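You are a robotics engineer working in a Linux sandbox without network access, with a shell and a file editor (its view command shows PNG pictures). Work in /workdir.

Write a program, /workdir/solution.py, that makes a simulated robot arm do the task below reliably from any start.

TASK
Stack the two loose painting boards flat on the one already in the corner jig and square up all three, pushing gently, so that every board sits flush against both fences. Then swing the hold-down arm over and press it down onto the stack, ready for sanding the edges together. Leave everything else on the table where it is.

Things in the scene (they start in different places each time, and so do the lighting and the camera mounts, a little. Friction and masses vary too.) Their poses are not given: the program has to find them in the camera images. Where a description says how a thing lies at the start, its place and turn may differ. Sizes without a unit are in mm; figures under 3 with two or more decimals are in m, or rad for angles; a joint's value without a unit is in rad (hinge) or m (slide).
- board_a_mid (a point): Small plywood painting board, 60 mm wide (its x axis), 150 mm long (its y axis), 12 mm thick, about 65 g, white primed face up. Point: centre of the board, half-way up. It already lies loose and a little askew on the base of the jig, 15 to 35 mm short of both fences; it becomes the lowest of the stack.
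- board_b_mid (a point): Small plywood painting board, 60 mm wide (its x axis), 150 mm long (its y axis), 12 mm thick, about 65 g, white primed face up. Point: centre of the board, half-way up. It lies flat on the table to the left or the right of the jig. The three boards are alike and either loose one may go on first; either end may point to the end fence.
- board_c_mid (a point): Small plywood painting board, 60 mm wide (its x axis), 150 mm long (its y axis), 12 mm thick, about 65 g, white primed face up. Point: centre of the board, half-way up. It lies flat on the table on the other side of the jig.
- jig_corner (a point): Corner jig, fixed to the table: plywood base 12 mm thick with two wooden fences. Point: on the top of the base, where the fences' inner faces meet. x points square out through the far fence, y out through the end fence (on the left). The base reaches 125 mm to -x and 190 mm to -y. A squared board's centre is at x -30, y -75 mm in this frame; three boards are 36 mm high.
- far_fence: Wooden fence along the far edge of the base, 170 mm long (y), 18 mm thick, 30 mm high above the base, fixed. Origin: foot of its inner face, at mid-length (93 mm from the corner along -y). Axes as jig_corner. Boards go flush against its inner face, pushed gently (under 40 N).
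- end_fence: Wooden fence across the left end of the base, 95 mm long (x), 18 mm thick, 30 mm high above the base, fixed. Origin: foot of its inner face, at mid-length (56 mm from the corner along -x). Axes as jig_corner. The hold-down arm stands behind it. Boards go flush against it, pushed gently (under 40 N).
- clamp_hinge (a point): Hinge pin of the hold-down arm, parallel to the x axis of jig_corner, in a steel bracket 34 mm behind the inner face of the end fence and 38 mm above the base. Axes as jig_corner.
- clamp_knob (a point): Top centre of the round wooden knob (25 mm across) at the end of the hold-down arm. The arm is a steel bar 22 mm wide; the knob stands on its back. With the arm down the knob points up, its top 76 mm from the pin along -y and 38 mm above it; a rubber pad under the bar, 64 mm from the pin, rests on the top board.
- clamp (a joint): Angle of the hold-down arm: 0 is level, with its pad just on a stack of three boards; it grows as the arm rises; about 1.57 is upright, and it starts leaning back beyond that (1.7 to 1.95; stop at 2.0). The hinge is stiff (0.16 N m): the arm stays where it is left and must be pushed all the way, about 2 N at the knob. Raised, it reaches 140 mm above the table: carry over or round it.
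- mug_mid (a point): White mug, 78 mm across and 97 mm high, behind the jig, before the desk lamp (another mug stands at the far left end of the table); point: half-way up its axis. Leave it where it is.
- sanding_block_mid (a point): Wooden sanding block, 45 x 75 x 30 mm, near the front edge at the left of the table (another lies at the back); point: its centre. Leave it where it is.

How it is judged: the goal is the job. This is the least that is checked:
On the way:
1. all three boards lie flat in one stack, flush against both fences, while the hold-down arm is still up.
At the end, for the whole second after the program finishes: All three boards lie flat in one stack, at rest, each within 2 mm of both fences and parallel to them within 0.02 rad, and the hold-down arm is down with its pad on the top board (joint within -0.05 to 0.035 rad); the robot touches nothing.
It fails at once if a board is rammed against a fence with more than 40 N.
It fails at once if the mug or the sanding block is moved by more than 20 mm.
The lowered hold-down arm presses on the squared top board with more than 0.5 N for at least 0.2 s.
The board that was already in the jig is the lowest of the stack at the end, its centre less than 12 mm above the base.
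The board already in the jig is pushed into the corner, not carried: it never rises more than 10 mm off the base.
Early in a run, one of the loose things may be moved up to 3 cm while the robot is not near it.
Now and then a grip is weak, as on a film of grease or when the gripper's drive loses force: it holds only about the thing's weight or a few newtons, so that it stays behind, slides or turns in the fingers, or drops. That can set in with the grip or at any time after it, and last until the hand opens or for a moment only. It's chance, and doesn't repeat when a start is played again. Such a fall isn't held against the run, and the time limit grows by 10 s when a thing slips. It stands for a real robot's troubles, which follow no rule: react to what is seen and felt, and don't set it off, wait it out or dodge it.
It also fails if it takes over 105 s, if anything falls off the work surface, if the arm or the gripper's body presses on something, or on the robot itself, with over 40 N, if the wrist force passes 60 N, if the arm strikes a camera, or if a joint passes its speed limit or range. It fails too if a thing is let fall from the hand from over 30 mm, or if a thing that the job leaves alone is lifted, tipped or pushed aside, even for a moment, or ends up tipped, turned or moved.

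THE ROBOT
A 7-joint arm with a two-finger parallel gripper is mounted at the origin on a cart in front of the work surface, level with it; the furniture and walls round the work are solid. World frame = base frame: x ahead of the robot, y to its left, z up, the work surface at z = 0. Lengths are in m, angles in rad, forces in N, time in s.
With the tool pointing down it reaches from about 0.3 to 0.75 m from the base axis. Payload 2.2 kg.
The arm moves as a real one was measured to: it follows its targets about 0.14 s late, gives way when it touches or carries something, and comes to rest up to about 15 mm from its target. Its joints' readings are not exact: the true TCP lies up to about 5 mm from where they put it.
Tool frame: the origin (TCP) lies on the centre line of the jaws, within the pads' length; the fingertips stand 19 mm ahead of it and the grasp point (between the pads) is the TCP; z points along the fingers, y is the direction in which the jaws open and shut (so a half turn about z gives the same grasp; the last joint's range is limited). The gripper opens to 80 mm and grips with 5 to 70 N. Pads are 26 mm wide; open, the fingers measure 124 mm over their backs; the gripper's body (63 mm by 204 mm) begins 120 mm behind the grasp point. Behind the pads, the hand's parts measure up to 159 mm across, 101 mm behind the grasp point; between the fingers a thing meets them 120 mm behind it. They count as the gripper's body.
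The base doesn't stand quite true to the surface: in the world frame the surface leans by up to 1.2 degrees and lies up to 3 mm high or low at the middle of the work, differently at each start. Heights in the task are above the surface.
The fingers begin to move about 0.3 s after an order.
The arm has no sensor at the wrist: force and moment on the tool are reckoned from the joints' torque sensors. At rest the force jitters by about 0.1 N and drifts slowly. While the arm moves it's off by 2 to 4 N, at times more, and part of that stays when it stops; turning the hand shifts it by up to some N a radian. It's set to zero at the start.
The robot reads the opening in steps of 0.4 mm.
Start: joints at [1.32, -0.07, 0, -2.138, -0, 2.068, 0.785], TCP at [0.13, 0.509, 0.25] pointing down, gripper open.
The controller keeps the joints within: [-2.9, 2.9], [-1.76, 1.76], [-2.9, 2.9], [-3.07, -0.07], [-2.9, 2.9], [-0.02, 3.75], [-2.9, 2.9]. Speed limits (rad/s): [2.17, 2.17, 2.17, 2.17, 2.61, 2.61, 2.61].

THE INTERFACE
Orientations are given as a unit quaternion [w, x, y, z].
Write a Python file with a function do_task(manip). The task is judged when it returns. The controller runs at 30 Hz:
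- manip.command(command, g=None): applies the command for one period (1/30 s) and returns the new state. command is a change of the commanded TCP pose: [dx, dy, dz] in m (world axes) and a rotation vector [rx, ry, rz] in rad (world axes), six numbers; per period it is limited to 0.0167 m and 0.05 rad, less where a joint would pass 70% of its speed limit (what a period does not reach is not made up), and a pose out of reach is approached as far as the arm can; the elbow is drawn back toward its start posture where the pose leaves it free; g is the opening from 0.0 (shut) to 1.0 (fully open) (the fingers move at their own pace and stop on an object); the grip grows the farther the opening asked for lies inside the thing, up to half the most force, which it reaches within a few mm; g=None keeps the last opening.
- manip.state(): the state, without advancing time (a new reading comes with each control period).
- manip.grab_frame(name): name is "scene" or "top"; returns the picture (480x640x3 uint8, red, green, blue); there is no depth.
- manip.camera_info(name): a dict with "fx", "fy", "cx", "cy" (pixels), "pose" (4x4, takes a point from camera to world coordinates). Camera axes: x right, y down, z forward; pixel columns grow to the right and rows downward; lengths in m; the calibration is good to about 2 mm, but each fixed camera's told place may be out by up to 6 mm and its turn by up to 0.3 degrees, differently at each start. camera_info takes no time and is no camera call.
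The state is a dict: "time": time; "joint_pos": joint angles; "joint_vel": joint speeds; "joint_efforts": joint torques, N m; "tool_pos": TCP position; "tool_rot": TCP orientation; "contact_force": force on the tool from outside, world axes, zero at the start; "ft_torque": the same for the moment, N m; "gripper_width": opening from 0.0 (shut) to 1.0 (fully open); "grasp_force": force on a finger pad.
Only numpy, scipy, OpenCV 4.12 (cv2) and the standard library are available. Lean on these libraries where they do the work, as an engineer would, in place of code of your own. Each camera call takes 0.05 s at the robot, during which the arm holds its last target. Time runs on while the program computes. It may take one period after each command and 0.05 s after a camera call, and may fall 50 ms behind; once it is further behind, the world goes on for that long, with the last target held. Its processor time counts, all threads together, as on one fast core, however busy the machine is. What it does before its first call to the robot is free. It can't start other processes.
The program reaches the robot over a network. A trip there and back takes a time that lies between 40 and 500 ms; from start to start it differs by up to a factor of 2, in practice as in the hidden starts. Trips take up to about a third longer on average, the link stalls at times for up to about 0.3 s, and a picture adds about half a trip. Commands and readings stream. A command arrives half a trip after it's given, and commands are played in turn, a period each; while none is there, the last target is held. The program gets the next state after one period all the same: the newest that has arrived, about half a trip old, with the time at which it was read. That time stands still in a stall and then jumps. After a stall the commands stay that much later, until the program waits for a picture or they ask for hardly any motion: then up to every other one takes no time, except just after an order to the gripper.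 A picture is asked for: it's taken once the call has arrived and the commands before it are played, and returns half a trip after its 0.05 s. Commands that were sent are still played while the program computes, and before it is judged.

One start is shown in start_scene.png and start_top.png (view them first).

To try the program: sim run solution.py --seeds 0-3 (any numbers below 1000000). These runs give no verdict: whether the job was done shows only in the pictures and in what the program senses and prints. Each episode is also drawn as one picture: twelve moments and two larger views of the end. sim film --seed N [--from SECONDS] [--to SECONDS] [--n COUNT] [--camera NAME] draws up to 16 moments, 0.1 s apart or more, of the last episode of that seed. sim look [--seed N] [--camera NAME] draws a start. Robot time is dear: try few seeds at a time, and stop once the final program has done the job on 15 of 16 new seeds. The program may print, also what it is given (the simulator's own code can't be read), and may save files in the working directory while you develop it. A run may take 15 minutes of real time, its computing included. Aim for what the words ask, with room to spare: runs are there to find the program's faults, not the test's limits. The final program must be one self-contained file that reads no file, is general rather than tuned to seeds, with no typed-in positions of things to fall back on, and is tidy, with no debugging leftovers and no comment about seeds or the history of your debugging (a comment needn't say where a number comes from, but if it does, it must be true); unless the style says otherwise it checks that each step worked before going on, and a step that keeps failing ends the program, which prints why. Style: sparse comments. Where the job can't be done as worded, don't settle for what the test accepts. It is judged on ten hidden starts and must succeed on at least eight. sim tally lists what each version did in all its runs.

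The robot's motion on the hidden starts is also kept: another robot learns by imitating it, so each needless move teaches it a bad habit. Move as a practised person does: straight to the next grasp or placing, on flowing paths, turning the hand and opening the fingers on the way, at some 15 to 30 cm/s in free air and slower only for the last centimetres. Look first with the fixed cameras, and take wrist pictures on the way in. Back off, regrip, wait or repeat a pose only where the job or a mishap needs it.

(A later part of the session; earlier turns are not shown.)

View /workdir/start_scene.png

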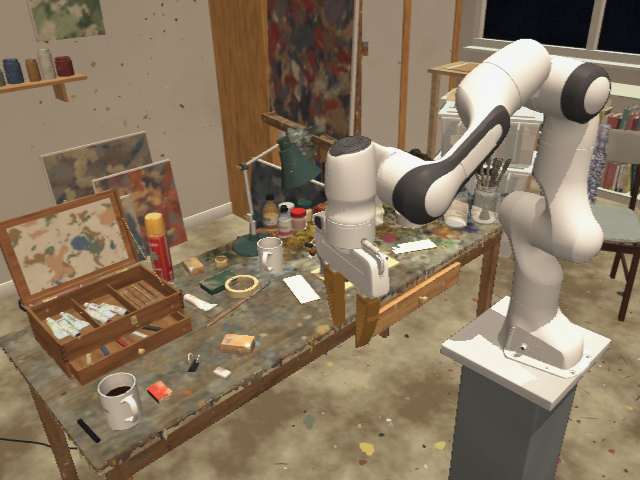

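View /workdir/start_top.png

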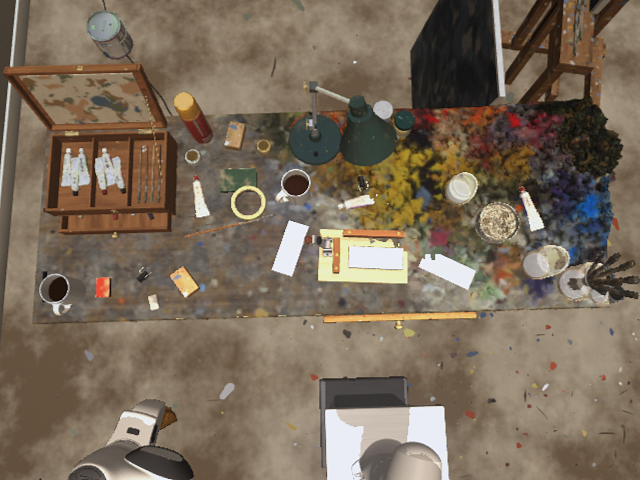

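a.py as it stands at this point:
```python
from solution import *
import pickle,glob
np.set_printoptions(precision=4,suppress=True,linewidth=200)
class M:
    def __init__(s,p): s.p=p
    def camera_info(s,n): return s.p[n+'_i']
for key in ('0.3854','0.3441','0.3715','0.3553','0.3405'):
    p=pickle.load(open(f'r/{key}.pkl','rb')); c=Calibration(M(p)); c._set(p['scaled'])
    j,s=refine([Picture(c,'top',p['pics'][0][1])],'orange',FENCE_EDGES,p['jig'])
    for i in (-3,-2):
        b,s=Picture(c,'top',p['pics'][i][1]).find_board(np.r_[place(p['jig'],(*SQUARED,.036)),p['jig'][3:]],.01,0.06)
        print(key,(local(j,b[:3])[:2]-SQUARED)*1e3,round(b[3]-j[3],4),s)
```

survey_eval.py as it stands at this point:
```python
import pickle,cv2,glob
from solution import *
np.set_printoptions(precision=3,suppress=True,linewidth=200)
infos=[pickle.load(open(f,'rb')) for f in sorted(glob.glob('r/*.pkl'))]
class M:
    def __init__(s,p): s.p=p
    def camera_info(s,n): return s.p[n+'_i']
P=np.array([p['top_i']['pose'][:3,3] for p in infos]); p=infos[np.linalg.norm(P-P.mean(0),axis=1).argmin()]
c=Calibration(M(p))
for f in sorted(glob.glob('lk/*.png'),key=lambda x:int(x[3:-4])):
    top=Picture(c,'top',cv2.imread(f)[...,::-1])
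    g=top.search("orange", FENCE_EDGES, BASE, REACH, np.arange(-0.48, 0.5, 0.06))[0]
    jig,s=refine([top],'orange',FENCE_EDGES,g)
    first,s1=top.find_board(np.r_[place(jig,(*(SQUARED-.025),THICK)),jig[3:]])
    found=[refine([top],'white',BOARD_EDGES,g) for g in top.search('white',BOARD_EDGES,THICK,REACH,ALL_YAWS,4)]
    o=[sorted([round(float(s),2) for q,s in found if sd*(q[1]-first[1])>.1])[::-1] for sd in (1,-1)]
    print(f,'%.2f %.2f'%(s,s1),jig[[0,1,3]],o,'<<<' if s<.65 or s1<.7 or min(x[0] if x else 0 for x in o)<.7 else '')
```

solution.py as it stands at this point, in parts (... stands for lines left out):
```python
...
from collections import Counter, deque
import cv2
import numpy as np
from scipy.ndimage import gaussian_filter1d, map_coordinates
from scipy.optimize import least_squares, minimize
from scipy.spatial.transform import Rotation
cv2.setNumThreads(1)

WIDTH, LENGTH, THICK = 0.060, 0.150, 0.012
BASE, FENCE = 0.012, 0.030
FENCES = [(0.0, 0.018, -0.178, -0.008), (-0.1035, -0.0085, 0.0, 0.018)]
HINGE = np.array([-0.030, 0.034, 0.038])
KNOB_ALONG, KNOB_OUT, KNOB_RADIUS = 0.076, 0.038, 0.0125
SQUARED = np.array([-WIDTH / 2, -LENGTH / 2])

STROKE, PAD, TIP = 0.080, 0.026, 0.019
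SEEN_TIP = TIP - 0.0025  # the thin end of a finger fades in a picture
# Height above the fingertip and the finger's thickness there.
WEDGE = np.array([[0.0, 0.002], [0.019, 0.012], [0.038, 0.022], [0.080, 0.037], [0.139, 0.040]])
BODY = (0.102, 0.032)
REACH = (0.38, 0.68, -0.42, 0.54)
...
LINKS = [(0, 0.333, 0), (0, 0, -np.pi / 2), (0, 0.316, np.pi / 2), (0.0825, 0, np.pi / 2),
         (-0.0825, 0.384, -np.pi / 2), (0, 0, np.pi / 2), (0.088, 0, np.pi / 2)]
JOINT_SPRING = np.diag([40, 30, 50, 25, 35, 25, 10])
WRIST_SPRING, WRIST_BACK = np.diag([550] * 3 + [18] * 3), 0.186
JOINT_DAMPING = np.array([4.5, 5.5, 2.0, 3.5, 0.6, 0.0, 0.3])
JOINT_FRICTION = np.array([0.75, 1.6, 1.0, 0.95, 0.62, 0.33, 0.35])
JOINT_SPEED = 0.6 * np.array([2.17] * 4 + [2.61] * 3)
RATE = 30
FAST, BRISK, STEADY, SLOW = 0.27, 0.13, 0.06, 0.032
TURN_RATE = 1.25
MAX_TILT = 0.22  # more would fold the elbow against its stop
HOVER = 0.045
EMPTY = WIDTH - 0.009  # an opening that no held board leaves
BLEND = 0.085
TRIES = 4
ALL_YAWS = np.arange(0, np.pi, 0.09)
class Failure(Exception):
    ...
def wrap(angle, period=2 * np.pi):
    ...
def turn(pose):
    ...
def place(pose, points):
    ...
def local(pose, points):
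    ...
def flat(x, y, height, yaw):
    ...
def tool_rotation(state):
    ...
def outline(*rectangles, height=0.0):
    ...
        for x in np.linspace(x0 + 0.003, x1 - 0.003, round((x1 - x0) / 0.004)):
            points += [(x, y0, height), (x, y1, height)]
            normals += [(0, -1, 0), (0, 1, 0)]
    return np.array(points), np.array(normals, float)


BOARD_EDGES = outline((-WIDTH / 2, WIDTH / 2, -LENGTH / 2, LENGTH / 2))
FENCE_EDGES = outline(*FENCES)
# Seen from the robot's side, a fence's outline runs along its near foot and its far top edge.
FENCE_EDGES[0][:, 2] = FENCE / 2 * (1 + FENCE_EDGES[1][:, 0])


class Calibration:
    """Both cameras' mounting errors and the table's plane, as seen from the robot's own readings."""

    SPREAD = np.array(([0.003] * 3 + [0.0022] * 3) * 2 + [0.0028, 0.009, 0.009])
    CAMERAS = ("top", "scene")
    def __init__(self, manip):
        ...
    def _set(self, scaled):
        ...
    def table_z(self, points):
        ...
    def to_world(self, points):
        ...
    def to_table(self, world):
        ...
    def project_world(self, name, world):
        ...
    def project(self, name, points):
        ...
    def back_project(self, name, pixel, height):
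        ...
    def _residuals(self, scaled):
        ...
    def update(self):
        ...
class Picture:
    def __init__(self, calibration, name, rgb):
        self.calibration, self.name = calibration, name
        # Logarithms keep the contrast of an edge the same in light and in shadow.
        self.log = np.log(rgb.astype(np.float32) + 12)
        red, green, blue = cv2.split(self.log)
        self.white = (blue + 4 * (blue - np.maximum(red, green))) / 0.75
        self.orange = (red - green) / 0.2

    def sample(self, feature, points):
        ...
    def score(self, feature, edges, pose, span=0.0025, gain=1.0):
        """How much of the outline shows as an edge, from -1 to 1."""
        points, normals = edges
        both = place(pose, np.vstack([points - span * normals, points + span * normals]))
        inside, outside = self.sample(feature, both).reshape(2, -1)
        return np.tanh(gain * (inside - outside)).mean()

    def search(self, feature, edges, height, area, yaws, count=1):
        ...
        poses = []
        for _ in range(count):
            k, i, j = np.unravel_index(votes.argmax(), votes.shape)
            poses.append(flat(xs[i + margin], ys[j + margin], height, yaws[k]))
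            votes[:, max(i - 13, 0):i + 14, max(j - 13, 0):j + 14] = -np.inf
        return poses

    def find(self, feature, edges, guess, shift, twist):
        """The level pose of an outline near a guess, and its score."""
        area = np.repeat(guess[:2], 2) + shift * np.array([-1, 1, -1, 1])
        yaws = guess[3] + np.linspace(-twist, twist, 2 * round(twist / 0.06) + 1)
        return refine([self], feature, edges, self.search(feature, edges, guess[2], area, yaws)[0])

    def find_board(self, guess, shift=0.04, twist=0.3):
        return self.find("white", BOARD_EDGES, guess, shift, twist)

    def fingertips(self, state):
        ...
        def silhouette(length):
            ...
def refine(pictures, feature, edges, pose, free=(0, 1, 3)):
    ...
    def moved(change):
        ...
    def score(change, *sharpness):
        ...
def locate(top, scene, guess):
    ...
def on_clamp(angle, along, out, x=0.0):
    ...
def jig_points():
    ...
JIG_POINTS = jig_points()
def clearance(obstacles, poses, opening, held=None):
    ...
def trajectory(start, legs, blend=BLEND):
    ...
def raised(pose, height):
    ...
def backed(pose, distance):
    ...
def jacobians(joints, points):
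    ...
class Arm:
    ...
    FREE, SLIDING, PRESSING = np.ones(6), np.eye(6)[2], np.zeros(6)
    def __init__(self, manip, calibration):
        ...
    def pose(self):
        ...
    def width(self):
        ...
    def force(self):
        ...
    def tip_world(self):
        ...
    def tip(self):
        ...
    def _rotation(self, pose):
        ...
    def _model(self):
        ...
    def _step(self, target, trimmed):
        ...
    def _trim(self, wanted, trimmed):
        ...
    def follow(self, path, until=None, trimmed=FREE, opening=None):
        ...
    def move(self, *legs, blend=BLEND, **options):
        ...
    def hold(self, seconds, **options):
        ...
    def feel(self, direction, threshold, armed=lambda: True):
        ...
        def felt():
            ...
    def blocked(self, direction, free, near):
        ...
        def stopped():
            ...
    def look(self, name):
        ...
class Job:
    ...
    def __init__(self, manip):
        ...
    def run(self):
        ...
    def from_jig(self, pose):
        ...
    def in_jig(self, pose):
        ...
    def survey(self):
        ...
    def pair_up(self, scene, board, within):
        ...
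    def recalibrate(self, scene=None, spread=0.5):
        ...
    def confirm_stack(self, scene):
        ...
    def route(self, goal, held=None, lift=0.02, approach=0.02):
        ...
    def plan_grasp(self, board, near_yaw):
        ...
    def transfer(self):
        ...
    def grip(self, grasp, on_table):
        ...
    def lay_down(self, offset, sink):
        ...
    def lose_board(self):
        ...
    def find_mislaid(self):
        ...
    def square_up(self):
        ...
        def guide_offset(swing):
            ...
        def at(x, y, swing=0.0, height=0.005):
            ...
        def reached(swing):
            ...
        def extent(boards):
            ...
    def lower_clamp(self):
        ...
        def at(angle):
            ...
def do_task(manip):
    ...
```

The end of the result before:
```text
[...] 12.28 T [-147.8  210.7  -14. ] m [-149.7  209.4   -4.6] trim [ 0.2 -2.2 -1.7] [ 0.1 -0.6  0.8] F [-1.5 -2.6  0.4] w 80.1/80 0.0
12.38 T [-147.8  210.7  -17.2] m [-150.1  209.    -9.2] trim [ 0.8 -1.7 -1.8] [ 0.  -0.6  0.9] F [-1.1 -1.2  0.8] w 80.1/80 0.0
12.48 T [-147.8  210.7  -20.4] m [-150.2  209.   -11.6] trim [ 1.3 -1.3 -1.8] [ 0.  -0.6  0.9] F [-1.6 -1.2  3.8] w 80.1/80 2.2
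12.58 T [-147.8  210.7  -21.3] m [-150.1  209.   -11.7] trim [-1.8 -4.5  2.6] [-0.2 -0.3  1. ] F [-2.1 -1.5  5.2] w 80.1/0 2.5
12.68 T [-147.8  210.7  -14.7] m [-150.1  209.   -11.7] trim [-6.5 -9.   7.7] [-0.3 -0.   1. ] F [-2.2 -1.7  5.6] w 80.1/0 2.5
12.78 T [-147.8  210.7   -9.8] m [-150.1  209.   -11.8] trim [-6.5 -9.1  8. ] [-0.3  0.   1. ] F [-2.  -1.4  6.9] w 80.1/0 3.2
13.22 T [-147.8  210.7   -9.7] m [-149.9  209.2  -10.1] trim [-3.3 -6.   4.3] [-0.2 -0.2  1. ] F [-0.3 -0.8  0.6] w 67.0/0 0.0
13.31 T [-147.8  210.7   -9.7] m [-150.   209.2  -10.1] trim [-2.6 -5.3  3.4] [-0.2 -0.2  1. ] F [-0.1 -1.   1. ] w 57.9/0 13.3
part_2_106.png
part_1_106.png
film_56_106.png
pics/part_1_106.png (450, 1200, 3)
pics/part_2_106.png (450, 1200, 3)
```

```bash
cd /workdir && python3 - <<'E'
import cv2,numpy as np
R=[]
for f in ('pics/part_1_106.png','pics/part_2_106.png'):
    im=cv2.imread(f); R.append(np.hstack([cv2.resize(im[260:330,210+o:290+o],None,fx=8,fy=8,interpolation=cv2.INTER_CUBIC) for o in (0,600)]))
cv2.imwrite('z.png',np.vstack(R))
E
```

View /workdir/z.png

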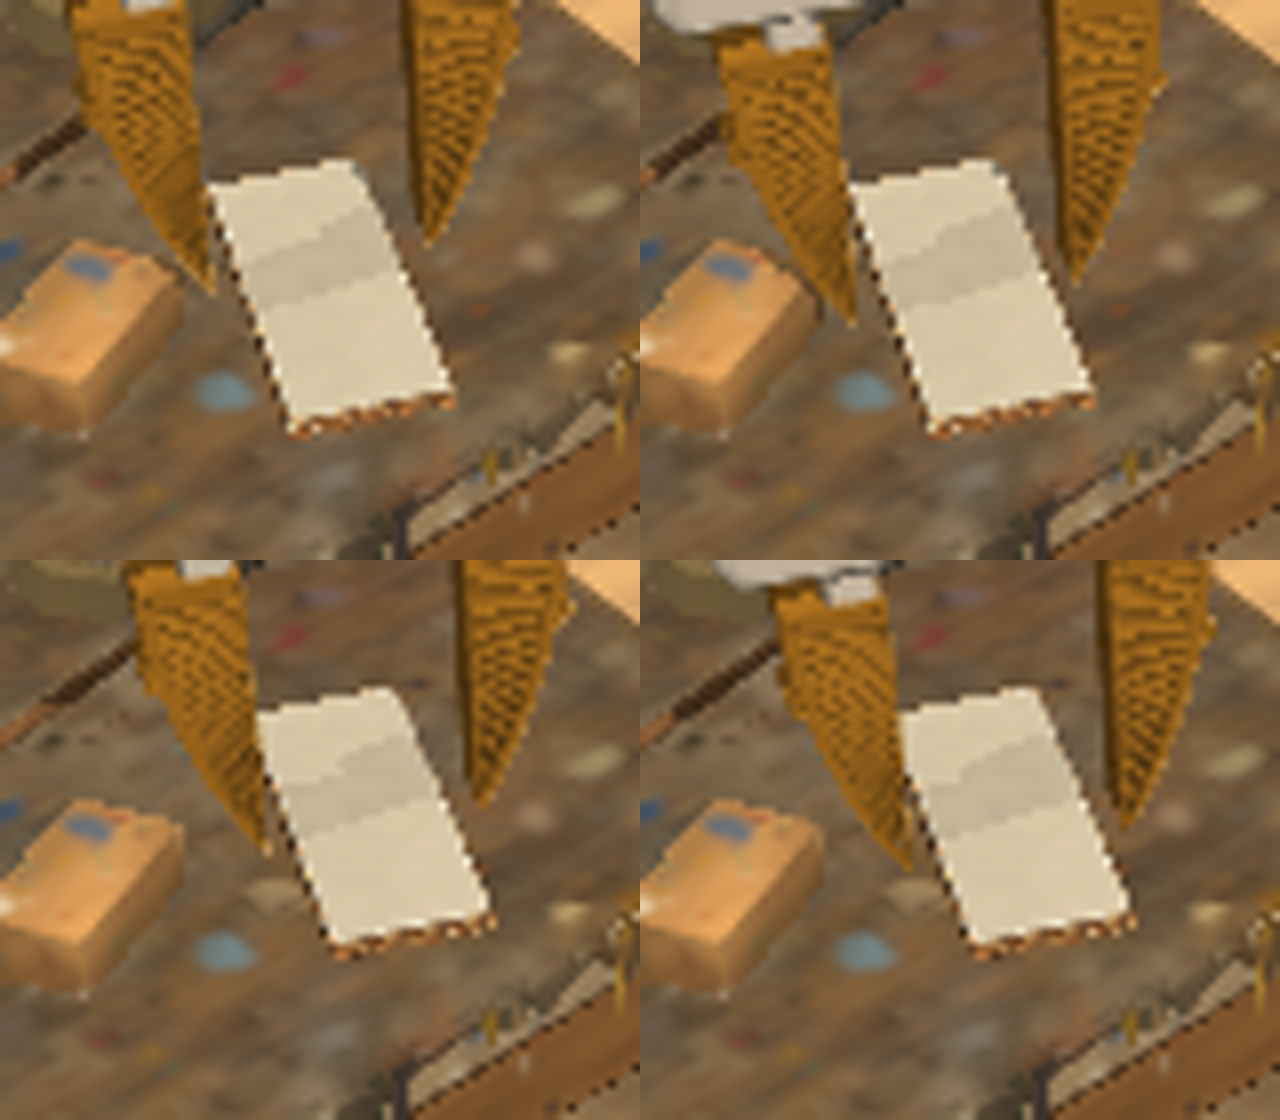

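```bash
cd /workdir && sim tally | tail -6; python3 - <<'E'
import cv2,glob,numpy as np
L=[]
for f in sorted(glob.glob('lk/*.png'),key=lambda x:int(x[3:-4])):
    im=cv2.imread(f)[150:330,130:310].copy(); cv2.putText(im,f[3:-4],(2,12),0,.45,(0,255,255),1); L.append(im)
cv2.imwrite('z.png',np.vstack([np.hstack(L[i:i+10]) for i in range(0,70,10)]))
E
```

View /workdir/z.png

```text
version 9, dev.py: 6 runs, on seeds 21,23-24,26,33,35; peak wrist force 18 N, highest fall 0 mm, largest shift of a thing to be left alone 0 mm
version 10, dev.py: 4 runs, on seeds 23-24,26,33; peak wrist force 35 N, highest fall 104 mm, largest shift of a thing to be left alone 0 mm
version 11, dev.py: 2 runs, on seeds 26,33; peak wrist force 15 N, highest fall 70 mm, largest shift of a thing to be left alone 0 mm
version 12, solution.py: 4 runs, on seeds 100-103; peak wrist force 13 N, highest fall 0 mm, largest shift of a thing to be left alone 0 mm
version 13, dev.py: 2 runs, on seeds 100,106; peak wrist force 14 N, highest fall 0 mm, largest shift of a thing to be left alone 0 mm
version 14, solution.py as it stands: 4 runs, on seeds 104-107; peak wrist force 16 N, highest fall 0 mm, largest shift of a thing to be left alone 0 mm
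```

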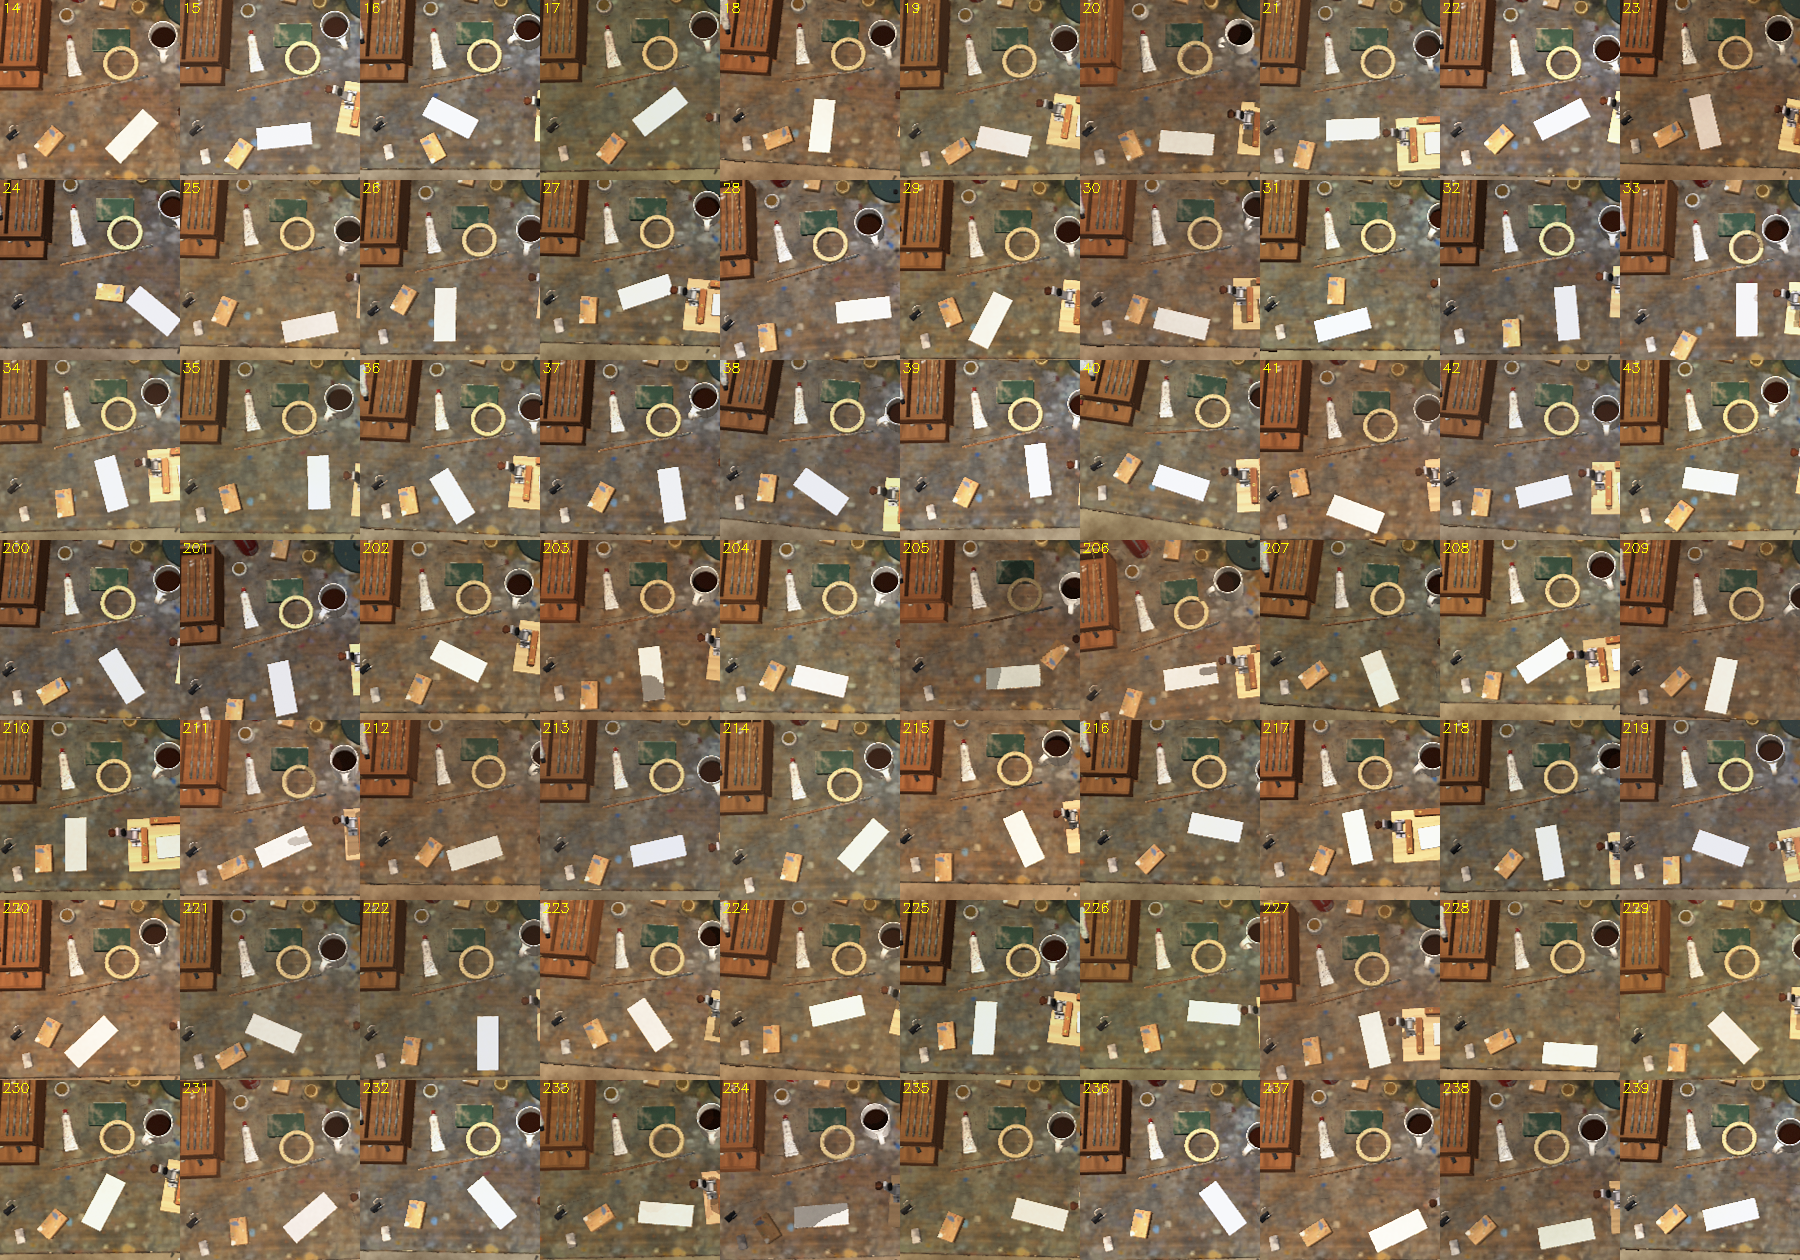

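```bash
cd /workdir && for s in 100 101 102 103 104 105 106 107; do f=$(sim look --seed $s --camera top | awk '{print $2}'); cp $f lk/$s.png; done; cp solution.py solution_v14.py; python3 - <<'E'
s=open('solution.py').read()
def rep(a,b):
    global s
    assert s.count(a)==1,(s.count(a),a)
    s=s.replace(a,b)
rep('''SQUARED = np''','''BLOCK_SIDES, BLOCK_HEIGHT = (-0.0225, 0.0225, -0.0375, 0.0375), 0.030
SQUARED = np''')
rep('''FENCE_EDGES = outline(*FENCES)
''','''BLOCK_EDGES = outline(BLOCK_SIDES)
FENCE_EDGES = outline(*FENCES)
''')
rep('''        self.orange = (red - green) / 0.2
''','''        self.orange = (red - green) / 0.2
        self.wood = (red - 0.4 * blue) / 0.25
''')
rep('''        return np.tanh(gain * (inside - outside)).mean()
''','''        votes = np.tanh(gain * (inside - outside))
        if feature == "white":  # a step down from a colour unlike the rest of the face is no edge of it
            votes = np.minimum(votes, np.clip(1.6 + inside - np.percentile(inside, 60), 0, 1))
        return votes.mean()
''')
rep('''    def find(self, feature, edges, guess, shift, twist):
        """The level pose of an outline near a guess, and its score."""
''','''    def fit_board(self, guess, slide=0.05):
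        """A board's level pose and score. With an end hidden, a guess may be off along its length."""
        board, score = refine([self], "white", BOARD_EDGES, guess)
        if score > 0.85:
            return board, score
        slid = [np.r_[place(board, (0, y, 0)), board[3:]] for y in np.arange(-slide, slide, 0.002)]
        other = refine([self], "white", BOARD_EDGES, max(slid, key=lambda pose: self.score("white", BOARD_EDGES, pose)))
        return other if other[1] > score else (board, score)

    def find_board(self, guess, shift=0.04, twist=0.3):
''')
rep('''        return refine([self], feature, edges, self.search(feature, edges, guess[2], area, yaws)[0])

    def find_board(self, guess, shift=0.04, twist=0.3):
        return self.find("white", BOARD_EDGES, guess, shift, twist)
''','''        return self.fit_board(self.search("white", BOARD_EDGES, guess[2], area, yaws)[0], shift)
''')
open('solution.py','w').write(s)
E
cat > survey_eval.py <<'E'
import pickle,cv2,glob,time
from solution import *
import solution_v14 as old
np.set_printoptions(precision=3,suppress=True,linewidth=200)
infos=[pickle.load(open(f,'rb')) for f in sorted(glob.glob('r/*.pkl'))]
class M:
    def __init__(s,p): s.p=p
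    def camera_info(s,n): return s.p[n+'_i']
P=np.array([p['top_i']['pose'][:3,3] for p in infos]); p=infos[np.linalg.norm(P-P.mean(0),axis=1).argmin()]
c=Calibration(M(p)); A=[];B=[]
def crop(im,pose,E,txt):
    u,v=c.project('top',pose[:3]).round().astype(int)
    im=cv2.resize(im[v-36:v+36,u-36:u+36],None,fx=2,fy=2,interpolation=cv2.INTER_CUBIC)
    for q in c.project('top',place(pose,E[0][::3])): cv2.circle(im,tuple(((q-(u-36,v-36)+.5)*2).astype(int).tolist()),1,(255,0,0),-1)
    cv2.putText(im,txt,(2,12),0,.4,(0,255,255),1); return im
for f in sorted(glob.glob('lk/*.png'),key=lambda x:int(x[3:-4])):
    im=cv2.imread(f); top=Picture(c,'top',im[...,::-1])
    g=top.search("orange", FENCE_EDGES, BASE, REACH, np.arange(-0.48, 0.5, 0.06))[0]
    jig,s=refine([top],'orange',FENCE_EDGES,g)
    first,s1=top.find_board(np.r_[place(jig,(*(SQUARED-.025),THICK)),jig[3:]])
    t=time.time(); G=top.search('white',BOARD_EDGES,THICK,REACH,ALL_YAWS,4)
    found=[top.fit_board(g) for g in G]; t=time.time()-t
    o=[sorted([(round(float(s),2),i) for i,(q,s) in enumerate(found) if sd*(q[1]-first[1])>.1])[::-1] for sd in (1,-1)]
    R=found[o[1][0][1]][0]; t2=time.time()
    area=(.38,.68,jig[1]+.1,.68)
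    bl=[refine([top],k,BLOCK_EDGES,top.search(k,BLOCK_EDGES,BLOCK_HEIGHT,area,ALL_YAWS[::2])[0]) for k in ('wood','orange')]; t2=time.time()-t2
    b,sb=max(bl,key=lambda x:x[1])
    print(f,'%.2f'%s1,[[x[0] for x in y] for y in o],'slid %.0f'%(1e3*np.linalg.norm((R-G[o[1][0][1]])[:2])),b[:2],['%.2f'%x[1] for x in bl],'%.2f %.2f'%(t,t2))
    A.append(crop(im,R,BOARD_EDGES,f[3:-4]+' %.2f'%o[1][0][0])); B.append(crop(im,b,BLOCK_EDGES,f[3:-4]+' %.2f'%sb))
for L,n in ((A,'zA'),(B,'zB')):
    while len(L)%12: L.append(L[0]*0)
    cv2.imwrite(n+'.png',np.vstack([np.hstack(L[i:i+12]) for i in range(0,len(L),12)]))
E
python3 survey_eval.py
```

View /workdir/zA.png

View /workdir/zB.png

```text
lk/14.png 0.99 [[0.99], [0.92]] slid 2 [0.484 0.551] ['0.81', '0.35'] 0.24 0.07
lk/15.png 0.97 [[0.93], [0.93, 0.6]] slid 2 [0.45  0.523] ['0.88', '0.37'] 0.26 0.07
lk/16.png 0.96 [[0.96], [0.89, 0.5]] slid 2 [0.464 0.485] ['0.95', '0.44'] 0.27 0.08
lk/17.png 1.00 [[0.99], [0.97]] slid 2 [0.463 0.489] ['0.94', '0.47'] 0.25 0.09
lk/18.png 0.98 [[0.99], [0.97, 0.97]] slid 57 [0.492 0.528] ['0.86', '0.35'] 0.26 0.08
lk/19.png 0.98 [[0.94], [0.96]] slid 0 [0.457 0.53 ] ['0.91', '0.44'] 0.24 0.07
lk/20.png 0.99 [[0.99], [0.65]] slid 2 [0.473 0.548] ['0.73', '0.37'] 0.28 0.07
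lk/21.png 0.97 [[0.92, 0.92], [0.58]] slid 1 [0.447 0.563] ['0.88', '0.35'] 0.26 0.06
lk/22.png 0.90 [[0.99], [0.91]] slid 1 [0.488 0.525] ['0.95', '0.42'] 0.23 0.08
lk/23.png 0.97 [[0.99], [0.89, 0.4]] slid 1 [0.502 0.554] ['0.90', '0.33'] 0.25 0.08
lk/24.png 0.97 [[0.99], [0.96]] slid 1 [0.562 0.386] ['0.95', '0.42'] 0.24 0.08
lk/25.png 0.99 [[0.99], [0.71, 0.6]] slid 1 [0.512 0.566] ['0.88', '0.31'] 0.37 0.08
lk/26.png 0.98 [[0.94], [0.58]] slid 3 [0.543 0.57 ] ['0.95', '0.37'] 0.38 0.09
lk/27.png 0.99 [[0.9, 0.69], [0.81]] slid 2 [0.514 0.555] ['0.92', '0.40'] 0.33 0.11
lk/28.png 0.98 [[0.98], [0.96]] slid 2 [0.439 0.554] ['0.90', '0.40'] 0.23 0.09
lk/29.png 0.99 [[0.96], [0.89]] slid 3 [0.509 0.55 ] ['0.94', '0.37'] 0.26 0.06
lk/30.png 0.99 [[0.93], [0.87]] slid 2 [0.517 0.532] ['0.81', '0.31'] 0.30 0.08
lk/31.png 0.99 [[0.97, 0.44], [0.73]] slid 1 [0.568 0.48 ] ['0.94', '0.43'] 0.27 0.08
lk/32.png 0.99 [[0.99], [0.92, 0.58]] slid 1 [0.451 0.489] ['0.94', '0.41'] 0.25 0.06
lk/33.png 0.93 [[0.99, 0.99], [0.97]] slid 2 [0.415 0.508] ['0.86', '0.18'] 0.30 0.07
lk/34.png 0.98 [[0.98, 0.66], [0.98]] slid 2 [0.478 0.509] ['0.92', '0.41'] 0.25 0.07
lk/35.png 0.99 [[0.99], [0.71]] slid 1 [0.491 0.55 ] ['0.94', '0.40'] 0.26 0.06
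lk/36.png 0.99 [[0.99], [0.78]] slid 1 [0.484 0.554] ['0.93', '0.41'] 0.33 0.07
lk/37.png 0.98 [[0.99], [0.95]] slid 2 [0.494 0.518] ['0.95', '0.40'] 0.22 0.05
lk/38.png 0.97 [[0.98], [0.98, 0.24]] slid 2 [0.52  0.559] ['0.94', '0.31'] 0.24 0.06
lk/39.png 0.98 [[0.98], [0.95]] slid 1 [0.507 0.507] ['0.93', '0.44'] 0.27 0.07
lk/40.png 0.99 [[0.97], [0.89, 0.24]] slid 2 [0.575 0.561] ['0.94', '0.39'] 0.26 0.08
lk/41.png 0.99 [[1.0], [0.97]] slid 2 [0.535 0.582] ['0.93', '0.21'] 0.25 0.07
lk/42.png 0.98 [[0.99], [0.8]] slid 3 [0.481 0.573] ['0.93', '0.36'] 0.28 0.06
lk/43.png 0.99 [[0.99], [0.77]] slid 0 [0.445 0.522] ['0.90', '0.45'] 0.23 0.07
lk/100.png 0.98 [[0.99], [0.98]] slid 2 [0.448 0.549] ['0.91', '0.35'] 0.24 0.07
lk/101.png 0.97 [[0.99], [0.86]] slid 2 [0.554 0.415] ['0.92', '0.44'] 0.31 0.09
lk/102.png 0.97 [[1.0, 0.63], [0.98]] slid 1 [0.488 0.518] ['0.85', '0.28'] 0.22 0.07
lk/103.png 0.95 [[0.99], [0.85]] slid 1 [0.485 0.53 ] ['0.93', '0.39'] 0.24 0.07
lk/104.png 0.98 [[0.97], [0.98, 0.98]] slid 56 [0.563 0.543] ['0.85', '0.35'] 0.19 0.07
lk/105.png 0.94 [[0.97], [0.73]] slid 1 [0.555 0.555] ['0.96', '0.42'] 0.26 0.06
lk/106.png 0.98 [[0.96], [0.58]] slid 40 [0.518 0.544] ['0.84', '0.37'] 0.29 0.07
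lk/107.png 0.99 [[0.99], [0.97, 0.65]] slid 0 [0.574 0.504] ['0.97', '0.38'] 0.21 0.06
lk/200.png 0.94 [[0.99], [0.92]] slid 2 [0.456 0.541] ['0.94', '0.42'] 0.26 0.10
lk/201.png 0.97 [[0.99], [0.93]] slid 0 [0.397 0.534] ['0.95', '0.39'] 0.26 0.06
lk/202.png 1.00 [[0.99], [0.99]] slid 2 [0.462 0.524] ['0.87', '0.37'] 0.23 0.07
lk/203.png 1.00 [[0.76], [0.91]] slid 1 [0.445 0.549] ['0.85', '0.37'] 0.28 0.08
lk/204.png 0.97 [[0.95, 0.7], [0.97]] slid 0 [0.498 0.543] ['0.88', '0.43'] 0.24 0.08
lk/205.png 0.99 [[0.98], [0.9]] slid 2 [0.555 0.261] ['0.74', '0.37'] 0.23 0.07
lk/206.png 0.99 [[0.95], [0.96, 0.96]] slid 58 [0.424 0.543] ['0.79', '0.39'] 0.25 0.07
lk/207.png 0.99 [[0.99], [0.91, 0.23]] slid 2 [0.501 0.54 ] ['0.93', '0.34'] 0.22 0.07
lk/208.png 1.00 [[0.91], [0.97, 0.97]] slid 59 [0.472 0.543] ['0.87', '0.36'] 0.20 0.06
lk/209.png 0.99 [[0.99], [0.97, 0.6]] slid 2 [0.482 0.533] ['0.89', '0.28'] 0.23 0.08
lk/210.png 0.98 [[0.93, 0.63], [0.96]] slid 0 [0.491 0.568] ['0.95', '0.47'] 0.20 0.06
lk/211.png 0.99 [[0.98], [0.91]] slid 1 [0.466 0.541] ['0.79', '0.41'] 0.25 0.07
lk/212.png 0.96 [[0.99], [0.98, 0.66]] slid 2 [0.508 0.497] ['0.84', '0.32'] 0.21 0.06
lk/213.png 1.00 [[0.99, 0.99], [0.97]] slid 2 [0.459 0.529] ['0.92', '0.38'] 0.25 0.07
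lk/214.png 0.94 [[0.98], [0.97]] slid 1 [0.467 0.489] ['0.91', '0.36'] 0.22 0.08
lk/215.png 1.00 [[1.0], [0.99]] slid 2 [0.466 0.566] ['0.84', '0.31'] 0.34 0.09
lk/216.png 0.99 [[0.99], [0.99]] slid 2 [0.489 0.493] ['0.93', '0.44'] 0.33 0.09
lk/217.png 0.99 [[1.0, 1.0], [0.91]] slid 2 [0.485 0.516] ['0.88', '0.43'] 0.25 0.10
lk/218.png 0.99 [[0.99], [0.98]] slid 3 [0.477 0.496] ['0.95', '0.43'] 0.33 0.09
lk/219.png 0.99 [[0.99], [0.94]] slid 2 [0.458 0.544] ['0.94', '0.36'] 0.32 0.09
lk/220.png 1.00 [[1.0], [0.98]] slid 1 [0.508 0.555] ['0.89', '0.31'] 0.21 0.06
lk/221.png 0.98 [[0.98], [0.9]] slid 2 [0.442 0.545] ['0.91', '0.39'] 0.25 0.08
lk/222.png 0.99 [[1.0], [0.98]] slid 2 [0.457 0.546] ['0.91', '0.41'] 0.27 0.07
lk/223.png 0.99 [[0.97], [0.6]] slid 2 [0.504 0.534] ['0.81', '0.38'] 0.32 0.07
lk/224.png 1.00 [[1.0], [0.99, 0.24]] slid 3 [0.489 0.546] ['0.88', '0.33'] 0.22 0.06
lk/225.png 0.99 [[0.94], [0.97]] slid 2 [0.498 0.56 ] ['0.95', '0.45'] 0.29 0.07
lk/226.png 0.99 [[0.92, 0.52], [0.73]] slid 1 [0.491 0.493] ['0.94', '0.51'] 0.26 0.07
lk/227.png 0.99 [[1.0, 1.0], [0.98]] slid 1 [0.456 0.543] ['0.86', '0.32'] 0.18 0.05
lk/228.png 1.00 [[1.0, 1.0], [0.99]] slid 2 [0.483 0.522] ['0.91', '0.37'] 0.17 0.06
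lk/229.png 0.98 [[0.99], [0.95, 0.95]] slid 58 [0.438 0.528] ['0.79', '0.44'] 0.14 0.05
lk/230.png 0.99 [[0.99], [0.93]] slid 1 [0.476 0.542] ['0.87', '0.44'] 0.19 0.04
lk/231.png 0.98 [[0.99], [0.86, 0.47]] slid 2 [0.456 0.524] ['0.83', '0.33'] 0.18 0.07
lk/232.png 0.96 [[0.98], [0.96]] slid 1 [0.503 0.536] ['0.93', '0.42'] 0.22 0.07
lk/233.png 0.99 [[0.99], [0.72]] slid 2 [0.494 0.526] ['0.86', '0.45'] 0.30 0.06
lk/234.png 0.97 [[0.96, 0.96], [0.86]] slid 2 [0.645 0.622] ['0.32', '0.38'] 0.31 0.09
lk/235.png 0.98 [[0.99], [0.95]] slid 2 [0.467 0.547] ['0.91', '0.44'] 0.23 0.08
lk/236.png 0.99 [[0.99, 0.28], [0.96]] slid 2 [0.476 0.519] ['0.94', '0.42'] 0.24 0.08
lk/237.png 0.99 [[1.0], [0.83]] slid 3 [0.452 0.532] ['0.84', '0.34'] 0.28 0.06
lk/238.png 0.99 [[0.99], [0.83, 0.55]] slid 1 [0.46  0.573] ['0.88', '0.37'] 0.31 0.06
lk/239.png 0.99 [[0.99], [0.97]] slid 2 [0.489 0.546] ['0.93', '0.42'] 0.21 0.08
```

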